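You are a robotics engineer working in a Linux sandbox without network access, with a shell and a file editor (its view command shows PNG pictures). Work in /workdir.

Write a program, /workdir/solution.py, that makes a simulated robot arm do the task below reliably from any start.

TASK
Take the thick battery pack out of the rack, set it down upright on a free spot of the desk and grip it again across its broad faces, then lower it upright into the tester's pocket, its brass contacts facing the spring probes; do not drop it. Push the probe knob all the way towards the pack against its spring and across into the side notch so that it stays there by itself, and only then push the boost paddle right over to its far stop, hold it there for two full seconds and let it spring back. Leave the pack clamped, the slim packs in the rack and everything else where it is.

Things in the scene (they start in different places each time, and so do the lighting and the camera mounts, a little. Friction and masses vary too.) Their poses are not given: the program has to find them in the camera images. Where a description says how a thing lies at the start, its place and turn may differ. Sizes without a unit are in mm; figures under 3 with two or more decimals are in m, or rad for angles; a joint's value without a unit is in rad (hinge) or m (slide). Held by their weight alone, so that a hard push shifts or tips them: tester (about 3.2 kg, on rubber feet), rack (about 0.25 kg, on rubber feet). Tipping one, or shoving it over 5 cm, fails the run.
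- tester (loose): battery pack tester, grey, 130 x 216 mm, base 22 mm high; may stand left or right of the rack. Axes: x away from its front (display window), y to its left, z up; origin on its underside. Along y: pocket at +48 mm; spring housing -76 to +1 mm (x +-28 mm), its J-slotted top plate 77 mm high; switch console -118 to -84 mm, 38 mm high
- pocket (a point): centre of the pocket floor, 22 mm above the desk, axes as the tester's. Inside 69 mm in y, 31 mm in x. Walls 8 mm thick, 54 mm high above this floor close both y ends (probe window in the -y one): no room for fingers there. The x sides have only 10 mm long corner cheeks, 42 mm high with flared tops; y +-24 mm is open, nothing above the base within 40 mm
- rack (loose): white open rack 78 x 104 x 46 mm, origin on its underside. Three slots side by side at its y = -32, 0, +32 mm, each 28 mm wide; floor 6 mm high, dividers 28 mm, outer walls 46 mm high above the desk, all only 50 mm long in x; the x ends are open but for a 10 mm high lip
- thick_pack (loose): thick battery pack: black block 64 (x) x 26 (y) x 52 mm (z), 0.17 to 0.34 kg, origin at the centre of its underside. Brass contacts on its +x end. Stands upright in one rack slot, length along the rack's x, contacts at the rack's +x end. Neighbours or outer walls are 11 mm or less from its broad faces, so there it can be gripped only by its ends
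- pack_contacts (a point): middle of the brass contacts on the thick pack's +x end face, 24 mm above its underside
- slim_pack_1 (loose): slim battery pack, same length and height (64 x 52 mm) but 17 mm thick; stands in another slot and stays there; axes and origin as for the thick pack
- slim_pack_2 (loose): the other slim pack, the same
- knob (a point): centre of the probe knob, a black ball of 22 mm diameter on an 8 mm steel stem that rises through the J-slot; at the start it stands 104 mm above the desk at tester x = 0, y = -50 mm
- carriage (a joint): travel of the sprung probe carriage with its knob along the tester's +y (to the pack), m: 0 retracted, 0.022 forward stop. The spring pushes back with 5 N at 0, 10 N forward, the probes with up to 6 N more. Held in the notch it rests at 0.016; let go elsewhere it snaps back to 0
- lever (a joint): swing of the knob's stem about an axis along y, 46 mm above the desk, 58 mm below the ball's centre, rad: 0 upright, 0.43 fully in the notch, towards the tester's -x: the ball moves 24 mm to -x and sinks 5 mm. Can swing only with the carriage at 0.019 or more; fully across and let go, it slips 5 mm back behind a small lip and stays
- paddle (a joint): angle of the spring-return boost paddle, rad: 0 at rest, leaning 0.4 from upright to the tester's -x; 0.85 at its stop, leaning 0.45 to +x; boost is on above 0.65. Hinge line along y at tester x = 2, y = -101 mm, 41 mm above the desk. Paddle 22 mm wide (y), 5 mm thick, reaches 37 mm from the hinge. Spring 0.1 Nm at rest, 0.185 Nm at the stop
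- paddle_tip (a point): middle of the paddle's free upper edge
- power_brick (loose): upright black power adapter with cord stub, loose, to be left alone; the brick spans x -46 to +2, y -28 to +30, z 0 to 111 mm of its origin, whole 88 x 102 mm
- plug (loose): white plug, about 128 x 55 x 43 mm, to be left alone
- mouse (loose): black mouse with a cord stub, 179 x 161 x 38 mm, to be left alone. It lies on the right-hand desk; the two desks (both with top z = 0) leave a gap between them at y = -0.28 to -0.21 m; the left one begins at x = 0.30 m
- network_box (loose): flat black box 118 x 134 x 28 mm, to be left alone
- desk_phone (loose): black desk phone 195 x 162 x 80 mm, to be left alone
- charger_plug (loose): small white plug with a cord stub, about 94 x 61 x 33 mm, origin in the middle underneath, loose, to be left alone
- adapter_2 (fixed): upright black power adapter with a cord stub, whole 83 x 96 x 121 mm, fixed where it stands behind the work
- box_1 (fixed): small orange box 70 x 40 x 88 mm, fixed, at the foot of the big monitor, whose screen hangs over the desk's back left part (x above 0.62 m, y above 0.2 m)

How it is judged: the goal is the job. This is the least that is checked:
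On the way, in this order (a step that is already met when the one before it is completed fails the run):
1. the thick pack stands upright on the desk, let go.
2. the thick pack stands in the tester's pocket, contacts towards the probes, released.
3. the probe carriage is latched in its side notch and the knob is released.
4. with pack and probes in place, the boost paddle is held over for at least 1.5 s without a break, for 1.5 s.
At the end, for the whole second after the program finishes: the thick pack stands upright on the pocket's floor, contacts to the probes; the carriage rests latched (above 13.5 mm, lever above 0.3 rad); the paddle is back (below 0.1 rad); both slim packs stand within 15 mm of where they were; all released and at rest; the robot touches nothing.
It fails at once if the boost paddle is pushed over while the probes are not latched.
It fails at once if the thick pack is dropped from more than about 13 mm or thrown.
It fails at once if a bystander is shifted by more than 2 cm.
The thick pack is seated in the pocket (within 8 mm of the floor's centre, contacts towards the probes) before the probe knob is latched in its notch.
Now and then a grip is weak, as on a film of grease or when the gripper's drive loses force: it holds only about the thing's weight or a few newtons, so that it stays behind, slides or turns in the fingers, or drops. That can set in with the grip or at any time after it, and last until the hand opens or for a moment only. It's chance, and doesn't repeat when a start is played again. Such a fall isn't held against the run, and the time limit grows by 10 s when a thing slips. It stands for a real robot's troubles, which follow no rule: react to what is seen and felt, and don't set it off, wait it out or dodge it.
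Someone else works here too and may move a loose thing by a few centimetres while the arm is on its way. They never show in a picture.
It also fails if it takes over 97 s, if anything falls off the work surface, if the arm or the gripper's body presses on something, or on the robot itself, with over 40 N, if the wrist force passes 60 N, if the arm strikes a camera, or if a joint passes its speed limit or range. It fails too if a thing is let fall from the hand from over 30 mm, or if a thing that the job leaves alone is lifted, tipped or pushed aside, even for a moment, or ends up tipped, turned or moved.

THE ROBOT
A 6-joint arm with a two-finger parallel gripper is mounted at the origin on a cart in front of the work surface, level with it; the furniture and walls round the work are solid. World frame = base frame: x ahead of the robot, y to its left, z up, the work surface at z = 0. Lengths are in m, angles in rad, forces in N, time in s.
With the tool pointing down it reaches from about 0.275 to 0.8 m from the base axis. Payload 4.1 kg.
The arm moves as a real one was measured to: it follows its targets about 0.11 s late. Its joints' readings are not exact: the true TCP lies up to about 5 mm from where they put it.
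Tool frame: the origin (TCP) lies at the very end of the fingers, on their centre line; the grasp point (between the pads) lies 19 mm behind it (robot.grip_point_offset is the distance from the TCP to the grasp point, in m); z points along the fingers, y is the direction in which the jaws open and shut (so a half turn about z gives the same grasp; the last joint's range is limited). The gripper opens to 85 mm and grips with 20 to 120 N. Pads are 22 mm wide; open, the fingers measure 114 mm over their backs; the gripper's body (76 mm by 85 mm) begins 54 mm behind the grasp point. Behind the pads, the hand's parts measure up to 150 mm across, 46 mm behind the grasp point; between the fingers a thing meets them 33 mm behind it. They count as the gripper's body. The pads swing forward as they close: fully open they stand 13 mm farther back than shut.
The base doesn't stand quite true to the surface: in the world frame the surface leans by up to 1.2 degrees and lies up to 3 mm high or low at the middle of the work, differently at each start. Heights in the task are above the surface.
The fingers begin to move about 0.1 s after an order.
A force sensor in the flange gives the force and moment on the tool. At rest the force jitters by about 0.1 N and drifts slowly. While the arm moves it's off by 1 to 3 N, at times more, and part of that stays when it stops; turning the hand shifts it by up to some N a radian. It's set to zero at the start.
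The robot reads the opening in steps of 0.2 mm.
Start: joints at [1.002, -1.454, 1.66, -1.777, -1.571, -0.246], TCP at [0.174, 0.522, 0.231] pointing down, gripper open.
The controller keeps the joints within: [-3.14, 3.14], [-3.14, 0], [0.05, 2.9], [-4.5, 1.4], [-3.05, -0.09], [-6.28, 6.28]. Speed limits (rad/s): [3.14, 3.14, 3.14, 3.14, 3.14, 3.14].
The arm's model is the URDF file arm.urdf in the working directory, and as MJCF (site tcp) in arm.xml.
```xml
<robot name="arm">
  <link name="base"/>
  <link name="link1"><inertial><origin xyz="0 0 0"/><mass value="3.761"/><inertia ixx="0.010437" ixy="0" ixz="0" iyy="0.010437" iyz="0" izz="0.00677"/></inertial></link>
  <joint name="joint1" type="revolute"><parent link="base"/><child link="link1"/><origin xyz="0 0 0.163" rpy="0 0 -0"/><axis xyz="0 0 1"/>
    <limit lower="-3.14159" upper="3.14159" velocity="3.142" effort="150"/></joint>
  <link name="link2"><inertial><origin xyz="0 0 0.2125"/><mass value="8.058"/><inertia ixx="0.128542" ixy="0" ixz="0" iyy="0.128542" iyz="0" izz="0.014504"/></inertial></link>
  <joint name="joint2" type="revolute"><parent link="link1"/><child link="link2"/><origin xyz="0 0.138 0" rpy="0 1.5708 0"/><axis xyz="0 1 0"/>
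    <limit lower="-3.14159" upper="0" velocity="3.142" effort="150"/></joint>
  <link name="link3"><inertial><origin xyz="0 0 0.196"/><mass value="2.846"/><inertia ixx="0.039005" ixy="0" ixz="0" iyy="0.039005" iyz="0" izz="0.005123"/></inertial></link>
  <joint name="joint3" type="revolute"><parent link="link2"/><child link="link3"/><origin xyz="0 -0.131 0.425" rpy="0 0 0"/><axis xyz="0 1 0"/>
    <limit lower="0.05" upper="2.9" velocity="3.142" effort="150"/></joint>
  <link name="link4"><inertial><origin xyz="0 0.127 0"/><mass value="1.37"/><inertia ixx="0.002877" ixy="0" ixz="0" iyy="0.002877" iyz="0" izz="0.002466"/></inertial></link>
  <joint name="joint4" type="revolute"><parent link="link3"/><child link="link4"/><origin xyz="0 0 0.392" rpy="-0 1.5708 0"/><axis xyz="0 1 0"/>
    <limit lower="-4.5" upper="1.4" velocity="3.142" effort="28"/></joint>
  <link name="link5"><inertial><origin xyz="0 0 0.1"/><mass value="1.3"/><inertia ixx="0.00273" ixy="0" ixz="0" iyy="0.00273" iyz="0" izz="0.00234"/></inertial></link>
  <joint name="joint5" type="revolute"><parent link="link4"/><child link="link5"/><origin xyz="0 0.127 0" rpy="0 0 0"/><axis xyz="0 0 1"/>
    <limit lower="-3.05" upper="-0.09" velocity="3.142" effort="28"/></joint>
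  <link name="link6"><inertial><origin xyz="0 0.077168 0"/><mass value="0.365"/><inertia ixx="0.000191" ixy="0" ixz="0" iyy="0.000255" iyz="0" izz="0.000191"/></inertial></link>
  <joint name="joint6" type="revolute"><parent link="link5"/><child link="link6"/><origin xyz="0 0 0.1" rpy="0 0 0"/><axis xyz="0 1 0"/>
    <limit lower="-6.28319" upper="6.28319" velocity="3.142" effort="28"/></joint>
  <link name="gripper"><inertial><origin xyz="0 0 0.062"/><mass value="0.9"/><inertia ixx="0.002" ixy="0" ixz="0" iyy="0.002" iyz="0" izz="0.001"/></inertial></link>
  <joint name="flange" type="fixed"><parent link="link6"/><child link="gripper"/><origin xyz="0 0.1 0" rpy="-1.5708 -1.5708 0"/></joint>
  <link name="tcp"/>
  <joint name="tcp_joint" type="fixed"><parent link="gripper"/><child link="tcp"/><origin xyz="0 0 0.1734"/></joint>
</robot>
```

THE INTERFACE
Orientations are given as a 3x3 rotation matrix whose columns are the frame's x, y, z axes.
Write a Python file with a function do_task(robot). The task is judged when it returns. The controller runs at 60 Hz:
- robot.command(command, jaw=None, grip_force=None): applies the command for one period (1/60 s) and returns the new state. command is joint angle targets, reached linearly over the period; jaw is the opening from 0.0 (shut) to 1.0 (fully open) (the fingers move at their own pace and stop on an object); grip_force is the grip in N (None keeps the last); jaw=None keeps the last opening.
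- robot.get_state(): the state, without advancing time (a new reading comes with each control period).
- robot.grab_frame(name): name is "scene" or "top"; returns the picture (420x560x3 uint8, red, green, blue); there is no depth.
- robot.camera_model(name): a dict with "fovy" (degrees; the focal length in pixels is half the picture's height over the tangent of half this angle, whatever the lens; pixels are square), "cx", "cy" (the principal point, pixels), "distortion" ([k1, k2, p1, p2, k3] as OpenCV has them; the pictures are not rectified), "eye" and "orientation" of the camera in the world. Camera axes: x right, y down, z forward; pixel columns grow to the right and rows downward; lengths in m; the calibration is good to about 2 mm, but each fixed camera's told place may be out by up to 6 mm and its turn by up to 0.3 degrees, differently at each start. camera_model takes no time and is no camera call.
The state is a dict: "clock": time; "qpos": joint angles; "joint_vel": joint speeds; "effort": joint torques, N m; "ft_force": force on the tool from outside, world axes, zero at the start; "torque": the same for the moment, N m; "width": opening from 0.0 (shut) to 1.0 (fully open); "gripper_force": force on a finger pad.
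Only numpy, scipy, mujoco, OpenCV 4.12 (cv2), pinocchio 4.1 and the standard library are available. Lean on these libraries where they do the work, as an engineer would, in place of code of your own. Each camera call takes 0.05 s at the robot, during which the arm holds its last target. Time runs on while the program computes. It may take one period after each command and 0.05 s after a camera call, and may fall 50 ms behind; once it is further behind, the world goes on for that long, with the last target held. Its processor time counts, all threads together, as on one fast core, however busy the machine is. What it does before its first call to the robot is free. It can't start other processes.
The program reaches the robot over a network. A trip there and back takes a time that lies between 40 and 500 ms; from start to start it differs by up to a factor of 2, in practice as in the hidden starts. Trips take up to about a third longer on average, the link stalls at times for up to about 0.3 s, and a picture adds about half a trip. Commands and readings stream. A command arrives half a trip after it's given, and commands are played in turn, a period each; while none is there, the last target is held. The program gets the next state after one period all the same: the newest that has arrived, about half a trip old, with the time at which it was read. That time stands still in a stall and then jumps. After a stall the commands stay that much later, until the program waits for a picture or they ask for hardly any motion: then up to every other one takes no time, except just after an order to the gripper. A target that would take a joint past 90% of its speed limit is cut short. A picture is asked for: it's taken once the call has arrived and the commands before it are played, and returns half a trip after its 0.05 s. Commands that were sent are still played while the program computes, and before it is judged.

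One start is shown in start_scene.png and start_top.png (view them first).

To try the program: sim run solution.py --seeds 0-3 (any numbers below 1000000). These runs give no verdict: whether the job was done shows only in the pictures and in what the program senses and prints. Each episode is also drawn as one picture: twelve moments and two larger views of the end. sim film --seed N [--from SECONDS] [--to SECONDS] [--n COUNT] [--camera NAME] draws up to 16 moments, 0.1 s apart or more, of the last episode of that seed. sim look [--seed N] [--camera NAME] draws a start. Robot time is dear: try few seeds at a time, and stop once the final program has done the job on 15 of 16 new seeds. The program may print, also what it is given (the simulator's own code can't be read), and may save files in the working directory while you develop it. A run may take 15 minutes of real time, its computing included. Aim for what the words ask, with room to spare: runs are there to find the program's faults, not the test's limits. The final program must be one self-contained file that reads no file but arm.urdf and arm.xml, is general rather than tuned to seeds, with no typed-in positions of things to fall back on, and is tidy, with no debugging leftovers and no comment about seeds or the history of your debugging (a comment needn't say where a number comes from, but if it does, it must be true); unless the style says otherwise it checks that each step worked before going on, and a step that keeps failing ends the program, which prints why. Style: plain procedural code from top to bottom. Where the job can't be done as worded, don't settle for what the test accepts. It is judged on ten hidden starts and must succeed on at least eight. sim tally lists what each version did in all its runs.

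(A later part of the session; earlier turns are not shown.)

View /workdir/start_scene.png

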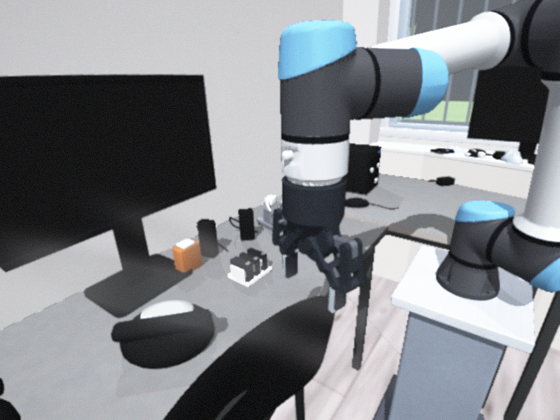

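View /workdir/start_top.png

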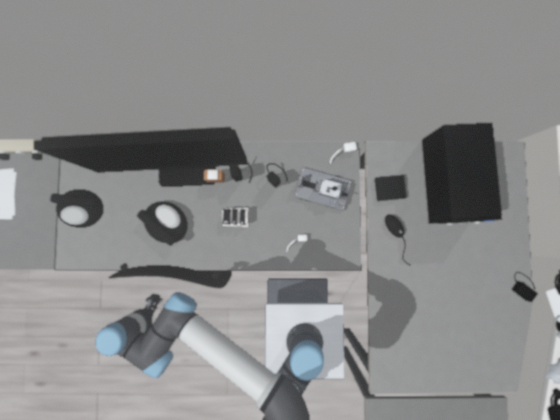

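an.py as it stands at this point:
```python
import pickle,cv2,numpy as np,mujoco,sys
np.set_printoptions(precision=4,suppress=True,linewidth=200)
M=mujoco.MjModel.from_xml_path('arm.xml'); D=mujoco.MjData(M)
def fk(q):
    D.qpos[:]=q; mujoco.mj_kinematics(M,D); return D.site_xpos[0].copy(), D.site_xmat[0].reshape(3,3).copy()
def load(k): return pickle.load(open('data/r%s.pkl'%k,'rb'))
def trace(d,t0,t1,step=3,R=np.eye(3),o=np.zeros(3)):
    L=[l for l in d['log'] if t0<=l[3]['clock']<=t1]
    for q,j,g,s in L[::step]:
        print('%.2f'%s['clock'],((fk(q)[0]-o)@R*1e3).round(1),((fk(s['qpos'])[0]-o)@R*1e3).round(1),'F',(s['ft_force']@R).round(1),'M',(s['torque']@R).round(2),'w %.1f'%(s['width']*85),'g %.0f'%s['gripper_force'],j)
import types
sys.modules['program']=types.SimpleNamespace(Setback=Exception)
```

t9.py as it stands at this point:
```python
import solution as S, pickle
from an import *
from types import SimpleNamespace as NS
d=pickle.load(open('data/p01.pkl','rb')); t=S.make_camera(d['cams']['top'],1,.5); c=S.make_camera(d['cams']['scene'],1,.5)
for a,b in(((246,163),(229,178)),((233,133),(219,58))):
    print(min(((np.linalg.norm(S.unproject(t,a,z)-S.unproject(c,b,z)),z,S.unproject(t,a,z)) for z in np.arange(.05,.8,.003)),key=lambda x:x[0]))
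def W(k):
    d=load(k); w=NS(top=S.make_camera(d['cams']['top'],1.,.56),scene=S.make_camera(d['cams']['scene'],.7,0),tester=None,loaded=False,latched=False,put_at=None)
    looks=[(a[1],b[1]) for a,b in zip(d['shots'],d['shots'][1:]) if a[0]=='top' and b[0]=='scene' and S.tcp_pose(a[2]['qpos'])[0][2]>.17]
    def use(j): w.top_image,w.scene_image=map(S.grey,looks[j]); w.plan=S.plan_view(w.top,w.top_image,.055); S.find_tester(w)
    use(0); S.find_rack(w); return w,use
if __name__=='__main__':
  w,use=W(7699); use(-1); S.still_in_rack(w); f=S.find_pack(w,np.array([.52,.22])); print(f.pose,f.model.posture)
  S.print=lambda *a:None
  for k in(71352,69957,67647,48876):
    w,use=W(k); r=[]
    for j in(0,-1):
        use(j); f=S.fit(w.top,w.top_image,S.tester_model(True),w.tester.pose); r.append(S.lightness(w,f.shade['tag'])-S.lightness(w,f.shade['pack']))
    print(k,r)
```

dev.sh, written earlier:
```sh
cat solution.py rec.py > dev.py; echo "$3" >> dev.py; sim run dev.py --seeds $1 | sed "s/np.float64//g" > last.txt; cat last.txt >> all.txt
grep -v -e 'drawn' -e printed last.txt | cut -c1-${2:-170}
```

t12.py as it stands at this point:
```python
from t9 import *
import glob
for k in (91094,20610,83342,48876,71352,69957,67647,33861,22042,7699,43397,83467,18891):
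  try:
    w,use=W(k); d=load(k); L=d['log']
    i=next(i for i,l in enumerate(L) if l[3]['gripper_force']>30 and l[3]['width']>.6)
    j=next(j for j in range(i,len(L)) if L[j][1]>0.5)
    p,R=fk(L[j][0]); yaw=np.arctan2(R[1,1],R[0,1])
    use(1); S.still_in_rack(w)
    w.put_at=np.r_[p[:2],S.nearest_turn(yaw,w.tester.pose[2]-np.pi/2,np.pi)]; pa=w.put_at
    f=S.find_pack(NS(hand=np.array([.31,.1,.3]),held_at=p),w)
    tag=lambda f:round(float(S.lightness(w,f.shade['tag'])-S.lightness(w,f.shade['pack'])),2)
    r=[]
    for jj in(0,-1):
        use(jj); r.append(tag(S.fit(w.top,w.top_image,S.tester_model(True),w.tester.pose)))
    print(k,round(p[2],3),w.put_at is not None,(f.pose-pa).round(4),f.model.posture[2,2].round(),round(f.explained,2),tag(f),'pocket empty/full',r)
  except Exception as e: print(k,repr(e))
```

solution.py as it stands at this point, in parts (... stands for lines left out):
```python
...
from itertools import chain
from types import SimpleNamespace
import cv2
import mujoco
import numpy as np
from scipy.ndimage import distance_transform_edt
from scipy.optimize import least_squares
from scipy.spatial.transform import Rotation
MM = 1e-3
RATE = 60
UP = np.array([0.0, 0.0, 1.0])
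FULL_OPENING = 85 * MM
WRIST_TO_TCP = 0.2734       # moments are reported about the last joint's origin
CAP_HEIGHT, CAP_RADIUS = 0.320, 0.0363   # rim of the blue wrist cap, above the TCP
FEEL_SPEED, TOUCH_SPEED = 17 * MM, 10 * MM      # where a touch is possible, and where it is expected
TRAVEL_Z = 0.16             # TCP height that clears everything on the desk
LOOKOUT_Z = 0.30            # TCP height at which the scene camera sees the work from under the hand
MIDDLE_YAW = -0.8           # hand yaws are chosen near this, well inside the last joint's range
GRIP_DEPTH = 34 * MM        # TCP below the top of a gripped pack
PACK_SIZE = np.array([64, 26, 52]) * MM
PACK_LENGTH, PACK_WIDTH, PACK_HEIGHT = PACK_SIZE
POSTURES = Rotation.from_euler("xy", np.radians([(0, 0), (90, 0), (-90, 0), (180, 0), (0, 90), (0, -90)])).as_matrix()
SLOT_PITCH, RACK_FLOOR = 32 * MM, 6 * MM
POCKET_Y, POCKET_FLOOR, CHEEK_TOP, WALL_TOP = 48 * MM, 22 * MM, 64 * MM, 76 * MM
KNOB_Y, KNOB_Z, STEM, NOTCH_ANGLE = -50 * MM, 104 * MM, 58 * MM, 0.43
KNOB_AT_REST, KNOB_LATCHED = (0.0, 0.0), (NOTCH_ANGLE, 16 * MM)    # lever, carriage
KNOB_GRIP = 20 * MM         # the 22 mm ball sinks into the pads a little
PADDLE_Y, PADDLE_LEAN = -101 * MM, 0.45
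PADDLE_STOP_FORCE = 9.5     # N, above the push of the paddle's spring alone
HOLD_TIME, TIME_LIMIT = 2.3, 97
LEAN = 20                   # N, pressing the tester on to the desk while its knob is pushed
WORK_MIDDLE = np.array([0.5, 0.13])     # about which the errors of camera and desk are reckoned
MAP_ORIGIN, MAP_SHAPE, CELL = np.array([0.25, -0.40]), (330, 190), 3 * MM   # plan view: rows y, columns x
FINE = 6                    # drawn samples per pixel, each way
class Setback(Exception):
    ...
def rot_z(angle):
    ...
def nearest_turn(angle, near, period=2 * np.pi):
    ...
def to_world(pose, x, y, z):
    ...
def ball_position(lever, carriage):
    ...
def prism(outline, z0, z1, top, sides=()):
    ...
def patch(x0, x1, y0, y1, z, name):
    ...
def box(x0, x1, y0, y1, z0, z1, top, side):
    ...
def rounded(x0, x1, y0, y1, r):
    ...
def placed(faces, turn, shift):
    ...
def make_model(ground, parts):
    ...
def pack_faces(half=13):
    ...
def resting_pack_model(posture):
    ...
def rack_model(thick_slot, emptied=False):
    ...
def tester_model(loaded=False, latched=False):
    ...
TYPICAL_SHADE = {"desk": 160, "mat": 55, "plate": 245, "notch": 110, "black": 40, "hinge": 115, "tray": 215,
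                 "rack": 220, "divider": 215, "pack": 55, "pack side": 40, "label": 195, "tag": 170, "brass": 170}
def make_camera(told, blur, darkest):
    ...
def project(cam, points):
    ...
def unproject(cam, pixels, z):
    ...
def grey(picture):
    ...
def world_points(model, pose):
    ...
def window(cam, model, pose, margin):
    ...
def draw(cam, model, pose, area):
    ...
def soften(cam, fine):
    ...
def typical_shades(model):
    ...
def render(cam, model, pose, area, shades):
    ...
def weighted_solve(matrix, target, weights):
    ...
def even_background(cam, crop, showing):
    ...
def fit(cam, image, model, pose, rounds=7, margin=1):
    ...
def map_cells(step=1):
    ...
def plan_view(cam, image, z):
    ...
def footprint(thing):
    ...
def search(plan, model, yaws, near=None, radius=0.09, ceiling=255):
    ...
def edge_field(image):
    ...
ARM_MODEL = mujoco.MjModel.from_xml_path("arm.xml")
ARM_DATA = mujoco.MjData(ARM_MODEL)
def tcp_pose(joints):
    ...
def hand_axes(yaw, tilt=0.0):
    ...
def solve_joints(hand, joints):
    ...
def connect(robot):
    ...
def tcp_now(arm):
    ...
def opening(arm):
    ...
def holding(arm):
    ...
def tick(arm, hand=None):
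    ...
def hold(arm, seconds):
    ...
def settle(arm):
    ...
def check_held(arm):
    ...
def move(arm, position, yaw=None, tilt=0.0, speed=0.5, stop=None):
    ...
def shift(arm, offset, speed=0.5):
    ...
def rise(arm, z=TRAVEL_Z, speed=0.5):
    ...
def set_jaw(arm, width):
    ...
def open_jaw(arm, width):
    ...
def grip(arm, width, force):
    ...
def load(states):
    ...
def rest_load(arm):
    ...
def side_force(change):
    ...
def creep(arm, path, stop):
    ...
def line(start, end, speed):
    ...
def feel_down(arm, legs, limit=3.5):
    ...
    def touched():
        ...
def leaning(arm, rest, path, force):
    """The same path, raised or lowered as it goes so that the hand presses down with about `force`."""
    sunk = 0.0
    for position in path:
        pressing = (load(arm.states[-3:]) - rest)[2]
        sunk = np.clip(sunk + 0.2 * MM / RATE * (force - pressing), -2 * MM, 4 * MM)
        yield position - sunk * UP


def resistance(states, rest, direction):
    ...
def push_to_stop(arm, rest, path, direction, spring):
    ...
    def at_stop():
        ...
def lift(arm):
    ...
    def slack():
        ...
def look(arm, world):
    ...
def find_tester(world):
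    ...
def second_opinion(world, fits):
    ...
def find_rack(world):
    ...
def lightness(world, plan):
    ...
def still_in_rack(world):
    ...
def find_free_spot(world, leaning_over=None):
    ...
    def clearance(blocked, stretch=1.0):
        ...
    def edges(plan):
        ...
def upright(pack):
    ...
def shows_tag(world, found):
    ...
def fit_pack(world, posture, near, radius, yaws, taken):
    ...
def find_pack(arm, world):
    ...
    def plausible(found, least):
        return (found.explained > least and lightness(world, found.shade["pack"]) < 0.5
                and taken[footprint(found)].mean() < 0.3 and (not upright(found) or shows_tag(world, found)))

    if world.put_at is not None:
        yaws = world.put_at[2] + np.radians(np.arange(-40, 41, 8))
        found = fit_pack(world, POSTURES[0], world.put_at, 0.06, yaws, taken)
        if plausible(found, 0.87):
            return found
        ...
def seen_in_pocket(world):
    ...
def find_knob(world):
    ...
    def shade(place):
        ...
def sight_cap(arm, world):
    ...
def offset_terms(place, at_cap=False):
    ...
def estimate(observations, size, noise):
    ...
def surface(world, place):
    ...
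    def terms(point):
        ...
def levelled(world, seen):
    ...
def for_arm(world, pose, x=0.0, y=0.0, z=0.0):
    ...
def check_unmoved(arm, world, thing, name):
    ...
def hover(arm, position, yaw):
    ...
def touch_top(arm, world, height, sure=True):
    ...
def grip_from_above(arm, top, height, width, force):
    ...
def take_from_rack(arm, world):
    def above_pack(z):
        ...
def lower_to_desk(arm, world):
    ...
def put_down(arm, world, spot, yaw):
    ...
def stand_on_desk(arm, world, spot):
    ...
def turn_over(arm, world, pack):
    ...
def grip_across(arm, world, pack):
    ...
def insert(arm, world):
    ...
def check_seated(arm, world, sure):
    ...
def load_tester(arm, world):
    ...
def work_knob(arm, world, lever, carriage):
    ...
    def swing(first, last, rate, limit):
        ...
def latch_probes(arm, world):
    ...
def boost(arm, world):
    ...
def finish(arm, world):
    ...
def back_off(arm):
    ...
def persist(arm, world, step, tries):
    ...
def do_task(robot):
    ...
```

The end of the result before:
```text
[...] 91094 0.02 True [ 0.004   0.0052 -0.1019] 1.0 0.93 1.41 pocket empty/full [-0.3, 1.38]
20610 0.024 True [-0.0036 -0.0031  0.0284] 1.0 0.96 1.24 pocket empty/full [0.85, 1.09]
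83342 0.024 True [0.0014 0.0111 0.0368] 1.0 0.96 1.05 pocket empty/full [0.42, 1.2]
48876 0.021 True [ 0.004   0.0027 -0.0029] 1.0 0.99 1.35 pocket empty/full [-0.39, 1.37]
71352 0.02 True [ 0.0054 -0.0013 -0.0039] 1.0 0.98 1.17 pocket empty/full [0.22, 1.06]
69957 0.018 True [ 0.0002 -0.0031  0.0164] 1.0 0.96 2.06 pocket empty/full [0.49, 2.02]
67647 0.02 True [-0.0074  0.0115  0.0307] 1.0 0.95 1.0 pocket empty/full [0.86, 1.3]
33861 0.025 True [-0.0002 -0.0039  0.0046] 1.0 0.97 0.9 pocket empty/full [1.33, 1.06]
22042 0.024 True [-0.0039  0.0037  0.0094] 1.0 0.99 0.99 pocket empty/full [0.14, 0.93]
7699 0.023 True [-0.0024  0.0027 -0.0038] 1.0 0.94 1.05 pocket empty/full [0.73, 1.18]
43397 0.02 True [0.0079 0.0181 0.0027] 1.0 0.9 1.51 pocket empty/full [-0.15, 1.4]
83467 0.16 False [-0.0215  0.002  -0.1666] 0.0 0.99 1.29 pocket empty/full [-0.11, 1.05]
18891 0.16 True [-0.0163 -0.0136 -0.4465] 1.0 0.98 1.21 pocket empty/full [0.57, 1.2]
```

```bash
cd /workdir && python -c "
from an import *
for k in (43397,67647):
  d=load(k)
  for t,s in d['notes'][:18]: print(round(t,1),s[:150])
"
```

```text
2.6 ('tester', array([ 0.5306, -0.0192, -0.3387]), np.float64(0.93), np.float64(0.49))
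2.8 ('top', [[np.float64(0.96), np.float64(0.73), np.float64(0.59)], [np.float64(0.86), np.float64(0.99), np.float64(1.22)]], array([0.4962, 0.2236, 0.    ]))
2.9 ('scene', 0.94, array([0.2455, 0.2085, 0.    ]))
2.9 ('rack', array([ 0.4158,  0.2533, -0.0449]), 1, np.float64(0.92))
2.9 ('spot', np.float64(0.517), np.float64(0.395), np.float32(0.10312559))
4.7 ('cap', array([-0.0023, -0.0037]))
4.9 ('unmoved?', 'rack', 0.85, array([0, 0]))
13.8 ('touch', np.float64(0.0203), array([-2.7709, -1.8653, 13.6054, -0.2928,  0.579 ,  0.0354]))
16.3 ('tester', array([ 0.5308, -0.0189, -0.3395]), np.float64(0.93), np.float64(0.49))
16.3 ('pack', array([0.5167, 0.3952, 1.2321]), [(np.float64(0.93), 80), (np.float64(0.8), -17)])
16.3 ('pack error', array([ 0.0003, -0.0005]), np.float64(0.01515972909949359))
18.7 ('unmoved?', 'pack', 0.95, array([0, 0]))
20.1 ('touch', np.float64(0.0608), array([-3.0953, -2.5542, 13.1098, -0.5973,  0.8664,  0.0041]))
27.9 ('unmoved?', 'tester', 0.6, array([0, 0]))
35.0 ('touch', np.float64(0.0451), array([-4.0698, -0.4764, 18.4822,  0.3349,  1.2181,  0.1106]))
38.8 ('touch', np.float64(0.0783), array([-4.8767,  0.3679, 17.8323,  0.1317,  1.4241,  0.0012]))
38.8 ('tester_z', np.float64(0.004286371947251441), np.float64(0.008846483402479746))
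40.8 ('tester', array([ 0.532 , -0.0196, -0.3585]), np.float64(0.91), np.float64(0.62))
2.1 tester [0.5259 0.357  0.3156] 0.95 0.39
2.1 top [[np.float64(1.12), np.float64(0.58), np.float64(1.05)], [np.float64(1.32), np.float64(0.87), np.float64(1.34)]] [0.6599 0.     0.5922]
2.1 scene 0.94 [0.1859 0.     0.1693]
2.2 rack [ 0.4567  0.0285 -0.1849] 0 0.91
2.2 spot 0.61 0.043999999999999984 0.104934886
4.1 cap [ 0.0049 -0.0085]
4.2 unmoved? rack 0.88 [0 0]
4.5 surface 0.0 0.011352804218136309
6.4 touch 0.0615 [-7.849   2.1162 23.0898  0.4184  2.1235  0.0039]
15.6 touch 0.0202 [-2.7969  0.873  14.5958 -0.0813  0.8534 -0.0733]
18.3 tester [0.5308 0.3486 0.3138] 0.95 0.39
18.3 in rack? [ 0.4625  0.0201 -0.1875] [np.float64(0.32), np.float64(0.95)]
18.4 pack [ 0.6075  0.0472 -1.2156] [(np.float64(0.93), 85), (np.float64(0.84), -12)]
18.4 pack error [0.0039 0.0015] 0.03967529918668711
20.9 unmoved? pack 0.92 [0 0]
20.9 surface 0.0030516706837502338 0.0066517105598103525
23.0 touch 0.0536 [-5.0215  1.5236 16.7691  0.4153  1.5263 -0.0068]
26.5 surface 0.001503558274708836 0.010888157676515962
```

```bash
cd /workdir && sed -e 's/for k in (.*/for k in (43397,):/' -e 's/print(k,round/print(pa,f.pose,f.shade,k,round/' t12.py > t13.py && cat >> t13.py <<'EOF'
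use(1); m=f.model
area=S.window(w.top,m,f.pose,12)
def big(a): return cv2.resize(np.uint8(np.clip(a*1.2,0,255)),None,fx=12,fy=12,interpolation=cv2.INTER_NEAREST)
ims=[big(w.top_image[area])]
for pose in (f.pose,[0.5167, 0.3952, 1.2321]):
    im=big(w.top_image[area]); d=cv2.resize(S.draw(w.top,m,np.array(pose),area),None,fx=2,fy=2,interpolation=cv2.INTER_NEAREST)
    im[cv2.morphologyEx(d,cv2.MORPH_GRADIENT,np.ones((2,2)))>0]=255; ims.append(im)
cv2.imwrite('t.png',np.hstack(ims))
EOF
python t13.py
```

View /workdir/t.png

```text
(np.float64(0.009658249346102753), np.float64(0.19400000000000012), array([[0.6902, 0.223 , 0.194 ]]))
(np.float64(0.0177004753975347), np.float64(0.5210000000000005), array([[0.7162, 0.2245, 0.521 ]]))
[ 0.517   0.395  -1.9095] [ 0.5249  0.4131 -1.9068] {'desk': np.float64(162.49825021685896), 'brass': np.float64(215.46900051215567), 'label': np.float64(184.39335726763042), 'pack': np.float64(74.99858616910784), 'pack side': np.float64(101.15109162309273), 'tag': np.float64(202.35855779585768)} 43397 0.02 True [0.0079 0.0181 0.0027] 1.0 0.9 1.51 pocket empty/full [-0.15, 1.4]
```

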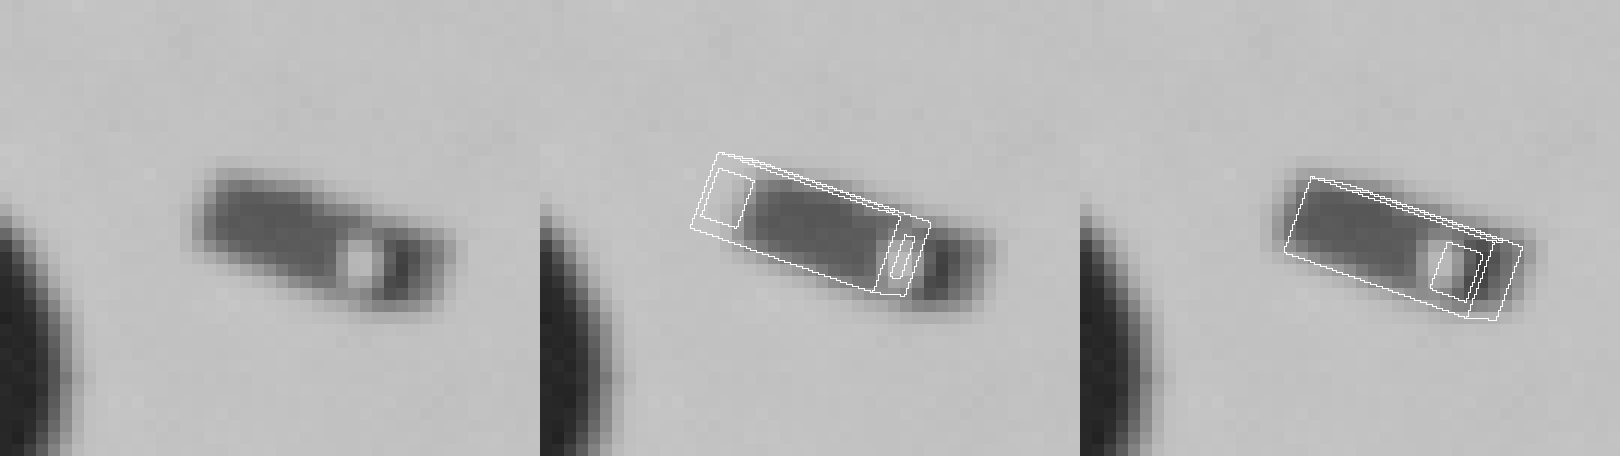

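```bash
cd /workdir && cat > t14.py <<'EOF'
from t9 import *
for k in (91094,20610,83342,48876,71352,69957,67647,33861,22042,7699,43397,18891):
    w,use=W(k); d=load(k); L=d['log']
    i=next(i for i,l in enumerate(L) if l[3]['gripper_force']>30 and l[3]['width']>.6)
    j=next(j for j in range(i,len(L)) if L[j][1]>0.5)
    p,R=fk(L[j][0]); yaw=np.arctan2(R[1,1],R[0,1])
    use(1); S.still_in_rack(w)
    yaw=S.nearest_turn(yaw,w.tester.pose[2]-np.pi/2,np.pi)
    taken=S.footprint(w.tester)|S.footprint(w.rack)|(S.distance_transform_edt(S.lightness(w,S.plan_view(w.top,w.first_image,.055))>.2)<3)
    fs=[S.fit_pack(w,S.POSTURES[0],p,.06,yaw+t+np.radians(np.arange(-40,41,8)),taken) for t in(0,np.pi)]
    print(k,[(round(f.explained,2),round(f.misfit,2),S.shows_tag(w,f)) for f in fs],S.second_opinion(w,fs) is fs[0])
EOF
python t14.py | sed 's/np.float64//g;s/np.//g'
```

```text
((0.009658249346102753), (0.19400000000000012), array([[0.6902, 0.223 , 0.194 ]]))
((0.0177004753975347), (0.5210000000000005), array([[0.7162, 0.2245, 0.521 ]]))
91094 [((0.93), (0.55), True_), ((0.93), (0.5), False_)] True
20610 [((0.96), (0.33), True_), ((0.89), (0.58), True_)] True
83342 [((0.96), (0.26), True_), ((0.94), (0.4), True_)] True
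48876 [((0.99), (0.16), True_), ((0.97), (0.3), True_)] True
71352 [((0.98), (0.23), True_), ((0.96), (0.36), True_)] True
69957 [((0.96), (0.29), True_), ((0.9), (0.52), True_)] True
67647 [((0.95), (0.29), True_), ((0.92), (0.43), True_)] True
33861 [((0.97), (0.26), True_), ((0.92), (0.49), True_)] True
22042 [((0.99), (0.14), True_), ((0.95), (0.33), True_)] True
7699 [((0.94), (0.33), True_), ((0.92), (0.46), True_)] True
43397 [((0.9), (0.54), True_), ((0.97), (0.27), True_)] False
18891 [((0.98), (0.21), True_), ((0.89), (0.48), True_)] True
```

```bash
cd /workdir && python - <<'EOF'
s=open('solution.py').read()
def rep(a,b):
    global s
    assert s.count(a)==1,(s.count(a),a)
    s=s.replace(a,b)
rep('''        found = fit_pack(world, POSTURES[0], world.put_at, 0.06, yaws, taken)
        if plausible(found, 0.87):
''','''        found, turned = (fit_pack(world, POSTURES[0], world.put_at, 0.06, yaws + turn, taken) for turn in (0, np.pi))
        if plausible(found, 0.87) and turned.misfit > 0.7 * found.misfit:
''')
rep("(force - pressing), -2 * MM, 4 * MM)","(force - pressing), -6 * MM, 4 * MM)")
open('solution.py','w').write(s)
EOF
python t12.py | tail -13 | cut -c1-70; awk 'length>120{print FILENAME": "FNR": "length}' solution.py; sed -n '1,48p;570,600p;680,740p;965,1170p' solution.py
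```

```text
91094 0.02 True [ 0.004   0.0052 -0.1019] 1.0 0.93 1.41 pocket empty/f
20610 0.024 True [-0.0036 -0.0031  0.0284] 1.0 0.96 1.24 pocket empty/
83342 0.024 True [0.0014 0.0111 0.0368] 1.0 0.96 1.05 pocket empty/ful
48876 0.021 True [ 0.004   0.0027 -0.0029] 1.0 0.99 1.35 pocket empty/
71352 0.02 True [ 0.0054 -0.0013 -0.0039] 1.0 0.98 1.17 pocket empty/f
69957 0.018 True [ 0.0002 -0.0031  0.0164] 1.0 0.96 2.06 pocket empty/
67647 0.02 True [-0.0074  0.0115  0.0307] 1.0 0.95 1.0 pocket empty/fu
33861 0.025 True [-0.0002 -0.0039  0.0046] 1.0 0.97 0.9 pocket empty/f
22042 0.024 True [-0.0039  0.0037  0.0094] 1.0 0.99 0.99 pocket empty/
7699 0.023 True [-0.0024  0.0027 -0.0038] 1.0 0.94 1.05 pocket empty/f
43397 0.02 False [0.0023 0.0037 3.1547] 1.0 0.97 1.13 pocket empty/ful
83467 0.16 False [-0.0215  0.002  -0.1666] 0.0 0.99 1.29 pocket empty/
18891 0.16 True [-0.0163 -0.0136 -0.4465] 1.0 0.98 1.21 pocket empty/f
"""Move the thick battery pack from its rack into the tester, latch the probes, hold the boost paddle.

Things are found by fitting simple solid models to the top picture. That camera is tied to the
arm by watching the blue wrist cap and the pack the arm has set down; heights come from touch.
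Lengths are in m, except in the solid models and where they are multiplied by MM.
"""
from itertools import chain
from types import SimpleNamespace

import cv2
import mujoco
import numpy as np
from scipy.ndimage import distance_transform_edt
from scipy.optimize import least_squares
from scipy.spatial.transform import Rotation

MM = 1e-3
RATE = 60
UP = np.array([0.0, 0.0, 1.0])

FULL_OPENING = 85 * MM
WRIST_TO_TCP = 0.2734       # moments are reported about the last joint's origin
CAP_HEIGHT, CAP_RADIUS = 0.320, 0.0363   # rim of the blue wrist cap, above the TCP
FEEL_SPEED, TOUCH_SPEED = 17 * MM, 10 * MM      # where a touch is possible, and where it is expected
TRAVEL_Z = 0.16             # TCP height that clears everything on the desk
LOOKOUT_Z = 0.30            # TCP height at which the scene camera sees the work from under the hand
MIDDLE_YAW = -0.8           # hand yaws are chosen near this, well inside the last joint's range
GRIP_DEPTH = 34 * MM        # TCP below the top of a gripped pack

PACK_SIZE = np.array([64, 26, 52]) * MM
PACK_LENGTH, PACK_WIDTH, PACK_HEIGHT = PACK_SIZE
POSTURES = Rotation.from_euler("xy", np.radians([(0, 0), (90, 0), (-90, 0), (180, 0), (0, 90), (0, -90)])).as_matrix()
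SLOT_PITCH, RACK_FLOOR = 32 * MM, 6 * MM
POCKET_Y, POCKET_FLOOR, CHEEK_TOP, WALL_TOP = 48 * MM, 22 * MM, 64 * MM, 76 * MM
KNOB_Y, KNOB_Z, STEM, NOTCH_ANGLE = -50 * MM, 104 * MM, 58 * MM, 0.43
KNOB_AT_REST, KNOB_LATCHED = (0.0, 0.0), (NOTCH_ANGLE, 16 * MM)    # lever, carriage
KNOB_GRIP = 20 * MM         # the 22 mm ball sinks into the pads a little
PADDLE_Y, PADDLE_LEAN = -101 * MM, 0.45
PADDLE_STOP_FORCE = 9.5     # N, above the push of the paddle's spring alone
HOLD_TIME, TIME_LIMIT = 2.3, 97
LEAN = 20                   # N, pressing the tester on to the desk while its knob is pushed

WORK_MIDDLE = np.array([0.5, 0.13])     # about which the errors of camera and desk are reckoned
MAP_ORIGIN, MAP_SHAPE, CELL = np.array([0.25, -0.40]), (330, 190), 3 * MM   # plan view: rows y, columns x
FINE = 6                    # drawn samples per pixel, each way


class Setback(Exception):
        raise Setback("the grip went weak")


# ---------------------------------------------------------------- finding things

def look(arm, world):
    """Draw the hand back to the desk's front edge, take both pictures and find the tester."""
    rise(arm)
    aside = np.clip(arm.hand[1] + (0.1 if arm.hand[1] < 0.2 else -0.22 if holding(arm) else -0.1), -0.05, 0.3)
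    move(arm, [0.36 if holding(arm) else 0.31, aside, LOOKOUT_Z], speed=0.35 if holding(arm) else 0.6)
    settle(arm)
    world.top_image = grey(arm.robot.grab_frame("top"))
    world.scene_image = grey(arm.robot.grab_frame("scene"))
    world.plan = plan_view(world.top, world.top_image, 0.055)
    find_tester(world)


def find_tester(world):
    model = tester_model(world.loaded, world.latched)
    if world.tester is None:
        pose = search(world.plan, model, np.radians(np.arange(-180, 180, 10)))
    else:
        pose = search(world.plan, model, world.tester.pose[2] + np.radians(np.arange(-24, 25, 6)), world.tester.pose)
    found = fit(world.top, world.top_image, model, pose, margin=2)
    if found.explained < 0.5:
        raise Setback("the tester is not to be seen")
    world.tester = found


def second_opinion(world, fits):
    """Of several fits to the top picture, the one that both cameras together like best."""

def shows_tag(world, found):
    return lightness(world, found.shade["tag"]) > lightness(world, found.shade["pack"]) + 0.55


def fit_pack(world, posture, near, radius, yaws, taken):
    """The best fit of a pack on the desk. Shadows would mislead the search, so the lighter shades are cut off."""
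    model, fits = resting_pack_model(posture), []
    for cut in (0.33, 0.7):
        plan = np.where(taken, np.float32(cut), np.clip(lightness(world, world.plan), -0.2, cut))
        ceiling = TYPICAL_SHADE["pack"] + cut * (TYPICAL_SHADE["desk"] - TYPICAL_SHADE["pack"])
        fits.append(fit(world.top, world.top_image, model, search(plan, model, yaws, near, radius, ceiling), margin=3))
    best = min(fits, key=lambda found: found.misfit)
    if upright(best):
        # The tag is about as light as the desk, so a fit may have stopped short of it.
        farther = np.r_[to_world(best.pose, -10 * MM, 0, 0)[:2], best.pose[2]]
        fits.append(fit(world.top, world.top_image, model, farther, margin=3))
        best = min(fits, key=lambda found: (not shows_tag(world, found), found.misfit))
    return best


def find_pack(arm, world):
    """The pack on the desk, or None. It is looked for standing as it was put down, else in any posture."""
    black_things = lightness(world, plan_view(world.top, world.first_image, 0.055)) < 0.2
    x, y = map_cells()
    hand = unproject(world.top, project(world.top, arm.hand[:3] + 0.08 * UP), 0.055)[0]
    taken = (distance_transform_edt(~black_things) < 3) | footprint(world.tester) | footprint(world.rack)
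    taken |= (x < 0.31) | (np.hypot(x - hand[0], y - hand[1]) < 0.09)

    def plausible(found, least):
        return (found.explained > least and lightness(world, found.shade["pack"]) < 0.5
                and taken[footprint(found)].mean() < 0.3 and (not upright(found) or shows_tag(world, found)))

    if world.put_at is not None:
        yaws = world.put_at[2] + np.radians(np.arange(-40, 41, 8))
        found, turned = (fit_pack(world, POSTURES[0], world.put_at, 0.06, yaws + turn, taken) for turn in (0, np.pi))
        if plausible(found, 0.87) and turned.misfit > 0.7 * found.misfit:
            return found
        world.put_at = None
    fits = []
    for posture in POSTURES:
        found = fit_pack(world, posture, arm.held_at, 0.13, np.radians(np.arange(-180, 180, 12)), taken)
        fits += [found, fit_pack(world, posture, found.pose, 0.025, [found.pose[2] + np.pi], taken)]
    fits = [found for found in fits if plausible(found, 0.8)]
    return second_opinion(world, fits) if fits else None


def seen_in_pocket(world):
    """Whether the pack's tag shows where it does when the pack stands in the pocket the right way round."""
    return shows_tag(world, fit(world.top, world.top_image, tester_model(loaded=True), world.tester.pose))


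def find_knob(world):
    """The lever's angle and the carriage's travel: the place along the J-slot where the black ball shows."""
    def shade(place):
        pixel = project(world.top, to_world(world.tester.pose, *ball_position(*place)))[0]
        return cv2.getRectSubPix(world.top_image, (4, 4), tuple(pixel)).mean()

    places = (KNOB_AT_REST, (0.18, 19 * MM), KNOB_LATCHED)
    return min(places, key=shade)

    sight_cap(arm, world)
    check_unmoved(arm, world, world.tester, "tester")
    move(arm, for_arm(world, pose, 0, POCKET_Y, clear - 6 * MM))
    legs = [(walls + doubt, FEEL_SPEED), (walls - doubt, 12 * MM),
            (floor + doubt, FEEL_SPEED), (floor - doubt - 5 * MM, TOUCH_SPEED)]
    for _ in range(8):
        touch = feel_down(arm, legs)
        if touch is None:
            return False
        force, moment = touch.load[:3] @ axes, touch.load[3:] @ axes
        sideways = np.hypot(force[0], force[1])
        if sideways > force[2]:
            aside = np.r_[force[:2], 0] / sideways * 2 * MM
        elif touch.z < floor + 10 * MM:
            open_jaw(arm, 44 * MM)
            return True
        elif touch.z < cheeks - 10 * MM:
            return False    # it has slid or turned in the fingers
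        else:
            # Force and moment together tell which edge has landed: an end on a wall, or a side on a cheek.
            lever = WRIST_TO_TCP + arm.hang
            side, end = np.sign([-moment[1] - lever * force[0], moment[0] - lever * force[1]])
            aside = [0, -3 * MM * end, 0] if touch.z > (cheeks + walls) / 2 else [-2.5 * MM * side, 0, 0]
        shift(arm, 3 * MM * UP)
        check_unmoved(arm, world, world.tester, "tester")
        shift(arm, axes @ aside)
    return False


def check_seated(arm, world, sure):
    """Touch the top of the pack in the pocket: it must be as low as the pocket's floor lets it be."""
    above = for_arm(world, world.tester.pose, 0, POCKET_Y, 0.09 if sure else 0.125)
    if sure:
        shift(arm, (above[2] - arm.hand[2]) * UP)
    else:
        hover(arm, above, nearest_turn(world.tester.pose[2], MIDDLE_YAW, np.pi))
    open_jaw(arm, 0)
    touch_top(arm, world, POCKET_FLOOR + PACK_HEIGHT, sure)
    world.loaded = True
    print("The pack is seated in the pocket.")


def load_tester(arm, world):
    """Bring the pack into the pocket, from wherever it has got to."""
    if world.rack is None:
        find_rack(world)
    if not holding(arm) and still_in_rack(world):
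        world.spot = find_free_spot(world)
        take_from_rack(arm, world)
    if holding(arm) and arm.held_width > PACK_HEIGHT:
        stand_on_desk(arm, world, world.spot)
        look(arm, world)
        still_in_rack(world)
    if not holding(arm):
        pack = find_pack(arm, world)
        if pack is None and seen_in_pocket(world):
            return check_seated(arm, world, sure=False)
        if pack is None:
            raise Setback("the pack is not to be seen on the desk, in the rack or in the pocket")
        if not upright(pack):
            turn_over(arm, world, pack)
            raise Setback("the pack had fallen over")
        grip_across(arm, world, pack)
    if not insert(arm, world):
        stand_on_desk(arm, world, find_free_spot(world))
        raise Setback("the pack did not go into the pocket")
    check_seated(arm, world, sure=True)


def work_knob(arm, world, lever, carriage):
    """Grip the ball, push it to its stop, swing it across and ease it back. Tells whether it was felt to catch.

    The spring is about as strong as the tester's hold on the desk, so the hand leans on the tester meanwhile.
    """
    pose = world.tester.pose
    axes = rot_z(pose[2])
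    across, forward, _ = axes.T
    # The hand stands a little ahead of the ball, so that closing pushes it along, not against its back stop,
    # and a little to the side away from the notch, because the ball lags in the pads during the swing.
    place = for_arm(world, pose, *ball_position(lever, carriage + 3 * MM)) + 3 * MM * across - 11 * MM * UP
    set_jaw(arm, 48 * MM)
    hover(arm, place + 31 * MM * UP, nearest_turn(pose[2] + np.pi / 2, MIDDLE_YAW, np.pi))
    check_unmoved(arm, world, world.tester, "tester")
    if feel_down(arm, [(place[2] + 8 * MM, FEEL_SPEED), (place[2], 40 * MM)]):
        raise Setback("the fingers landed on the knob")
    rest = rest_load(arm)
    grip(arm, KNOB_GRIP, 50)

    def swing(first, last, rate, limit):
        angles = np.linspace(first, last, int((last - first) / rate * RATE) + 2)
        arc = [arm.hand[:3] + axes @ (ball_position(angle, 0) - ball_position(first, 0)) for angle in angles]
        return creep(arm, leaning(arm, rest, arc, 0.8 * LEAN),
                     lambda: resistance(arm.states[-2:], rest, -across) > limit)

    near_stop = place + max(16 * MM - carriage, 0) * forward
    path = line(place, near_stop, 20 * MM) + line(near_stop, place + (28 * MM - carriage) * forward, 4 * MM)
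    push_to_stop(arm, rest, leaning(arm, rest, path, LEAN), forward, spring=14)
    front, swung = tcp_now(arm), False
    if (arm.hand[:3] - near_stop) @ forward > 0:
        shift(arm, -1.5 * MM * forward)
        swung = not swing(lever, NOTCH_ANGLE + 0.02, 0.4, limit=9)
    if swung:
        swing(NOTCH_ANGLE + 0.02, NOTCH_ANGLE + 0.2, 0.09, limit=3.5)
        shift(arm, 0.8 * MM * across)
    back = line(arm.hand[:3], arm.hand[:3] - 28 * MM * forward, 10 * MM)
    creep(arm, leaning(arm, rest, back, 0.5 * LEAN), lambda: resistance(arm.states[-2:], rest, forward) < 6)
    eased = (front - tcp_now(arm)) @ forward
    open_jaw(arm, 48 * MM)
    return swung and eased < 12 * MM


def latch_probes(arm, world):
    """Put the knob into its notch, unless it has been felt to catch there and is seen to have stayed."""
    if not (world.latched and find_knob(world) == KNOB_LATCHED):
        world.latched = False
        world.latched = work_knob(arm, world, *find_knob(world))
        look(arm, world)
        if not (world.latched and find_knob(world) == KNOB_LATCHED):
            raise Setback("the knob did not stay in its notch")
        print("The knob is latched in its notch.")


def boost(arm, world):
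    """Push the paddle to its stop with the side of the shut fingers, hold it there and let it back."""
    latch_probes(arm, world)
    pose = world.tester.pose
    across = rot_z(pose[2])[:, 0]
    place = for_arm(world, pose, -34 * MM, PADDLE_Y, 69 * MM)
    set_jaw(arm, 0)
    hover(arm, place + 55 * MM * UP, nearest_turn(pose[2] + np.pi / 2, MIDDLE_YAW, np.pi))
    check_unmoved(arm, world, world.tester, "tester")
    move(arm, place + 13 * MM * UP)
    if feel_down(arm, [(place[2], FEEL_SPEED)]):
        raise Setback("the fingers landed on the paddle")
    rest = rest_load(arm)

    # Past upright the fingers follow the paddle downwards, which presses the tester to the desk instead of turning it.
    upright = place + 26 * MM * across - MM * UP
    slope, face = (np.cos(angle) * across - np.sin(angle) * UP for angle in (0.65, PADDLE_LEAN))
    at_stop = not creep(arm, line(place, upright, 25 * MM), lambda: resistance(arm.states[-2:], rest, across) > 14)
    at_stop = at_stop and push_to_stop(arm, rest, line(upright, upright + 16 * MM * slope, 4 * MM), face, spring=7)
    first = len(arm.states)
    hold(arm, HOLD_TIME)
    forces = [resistance([state], rest, face) for state in arm.states[first + int(0.25 * RATE):]]
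    move(arm, place, speed=0.08)
    if not at_stop or min(forces) < PADDLE_STOP_FORCE:
        raise Setback("the paddle was not held at its stop")
    print(f"The paddle was held at its stop for {HOLD_TIME} s, with at least {min(forces):.0f} N.")


def finish(arm, world):
    """Draw back and, if there is time, see that the probes are still latched."""
    rise(arm)
    if arm.states[-1]["clock"] < TIME_LIMIT - 5:
        look(arm, world)
        latch_probes(arm, world)
    settle(arm)


def back_off(arm):
    """After a setback: let go of anything but a well-held pack and rise clear."""
    hold(arm, 0.2)
    if not holding(arm):
        arm.held_width = None
        if opening(arm) > 10 * MM:
            open_jaw(arm, min(opening(arm) + 20 * MM, FULL_OPENING))
    rise(arm, speed=0.25)


def persist(arm, world, step, tries):
    """Try a step until it works, with a fresh look after each setback. Tells whether it did."""
    for attempt in range(tries):
        try:
            if attempt:
                back_off(arm)
                look(arm, world)
            step(arm, world)
            return True
        except Setback as setback:
            print(f"Setback in {step.__name__} at {arm.states[-1]['clock']:.0f} s: {setback}.")
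    print(f"Giving up: {step.__name__} failed {tries} times.")
    return False


def do_task(robot):
    arm = connect(robot)
    world = SimpleNamespace(
        top=make_camera(robot.camera_model("top"), 1.0, 0.56),
        scene=make_camera(robot.camera_model("scene"), 0.7, 0.0),
        top_image=None, scene_image=None, plan=None,    # from the latest look
        first_image=None, black=None, desk=None,        # from the first look: the shades of the packs and the desk
        tester=None, rack=None, slot=None,              # the fitted things, and the thick pack's slot (-1, 0 or 1)
        touches=[], sightings=[], alarm_at=None,        # what ties the desk and the top camera to the arm
        spot=None, put_at=None, centred=False,          # where the pack is to stand on the desk, and how it was left
        contacts=None,                                  # which way the held pack's contacts face, from the hand's yaw
        loaded=False, latched=False)
    rise(arm, 0.25)
    for step, tries in ((look, 2), (load_tester, 7), (latch_probes, 4), (boost, 3), (finish, 2)):
        if not persist(arm, world, step, tries):
            return
    print(f"Done after {arm.states[-1]['clock']:.0f} s.")
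```

```bash
cd /workdir && python - <<'EOF'
s=open('solution.py').read()
i=s.index("def boost"); j=s.index("def finish")
b=s[i:j].replace("    upright = place","    halfway = place").replace("line(place, upright,","line(place, halfway,").replace("line(upright, upright +","line(halfway, halfway +")
open('solution.py','w').write(s[:i]+b+s[j:])
EOF
sh dev.sh 102 170 "DROP=(2,6.3,0.3,12); STOP_AT=50" | grep -v -e "feel_down None" -e creep
```

```text
seed 102: ran (51.38 s, 0.89 s of it while the program computed)
  peaks (forces smoothed over 0.04 s; joint_speed as a share of its limit): {'wrist_N': 27.89, 'joint_speed': 0.68}; upsets: ['tester was moved 26 mm at 11.6 s']
      1.7 find_tester (array([ 0.4773,  0.004 , -0.1451]), (0.85))
      1.9 still_in_rack (True, array([0.5435, 0.3702, 0.3313]), 1, (0.79))
      1.9 find_free_spot [0.514 0.203]
      5.7 feel_down ((0.063), array([-4.8044, -2.2796, 11.8628, -0.5499,  1.2649,  0.0097]))
     14.9 feel_down ((0.0204), array([-3.2258, -1.6313, 15.1306, -0.025 ,  0.9922,  0.0912]))
     17.3 find_tester (array([ 0.4532,  0.0121, -0.1449]), (0.81))
     17.3 still_in_rack (False, array([0.5441, 0.3715, 0.3227]), 1, (0.9))
     17.4 find_pack (array([ 0.5176,  0.2081, -1.8783]), (0.93), array([0., 0., 1.]))
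     21.6 feel_down ((0.0536), array([-5.6457, -1.6703, 17.5511, -0.5617,  1.4987,  0.0046]))
     30.5 FORCED DROP
     30.7 Setback in load_tester at 31 s: it slipped out of the fingers.
     33.3 find_tester (array([ 0.451 ,  0.0121, -0.1231]), (0.8))
     33.4 still_in_rack (False, array([0.544 , 0.3714, 0.3222]), 1, (0.9))
     33.7 find_pack None
     39.6 feel_down ((0.0736), array([-4.682 ,  0.3669, 18.5625,  0.2655,  1.2862, -0.001 ]))
     39.8 The pack is seated in the pocket.
     39.8 find_knob (0.0, 0.0)
    data/r91094.pkl
1 run
```

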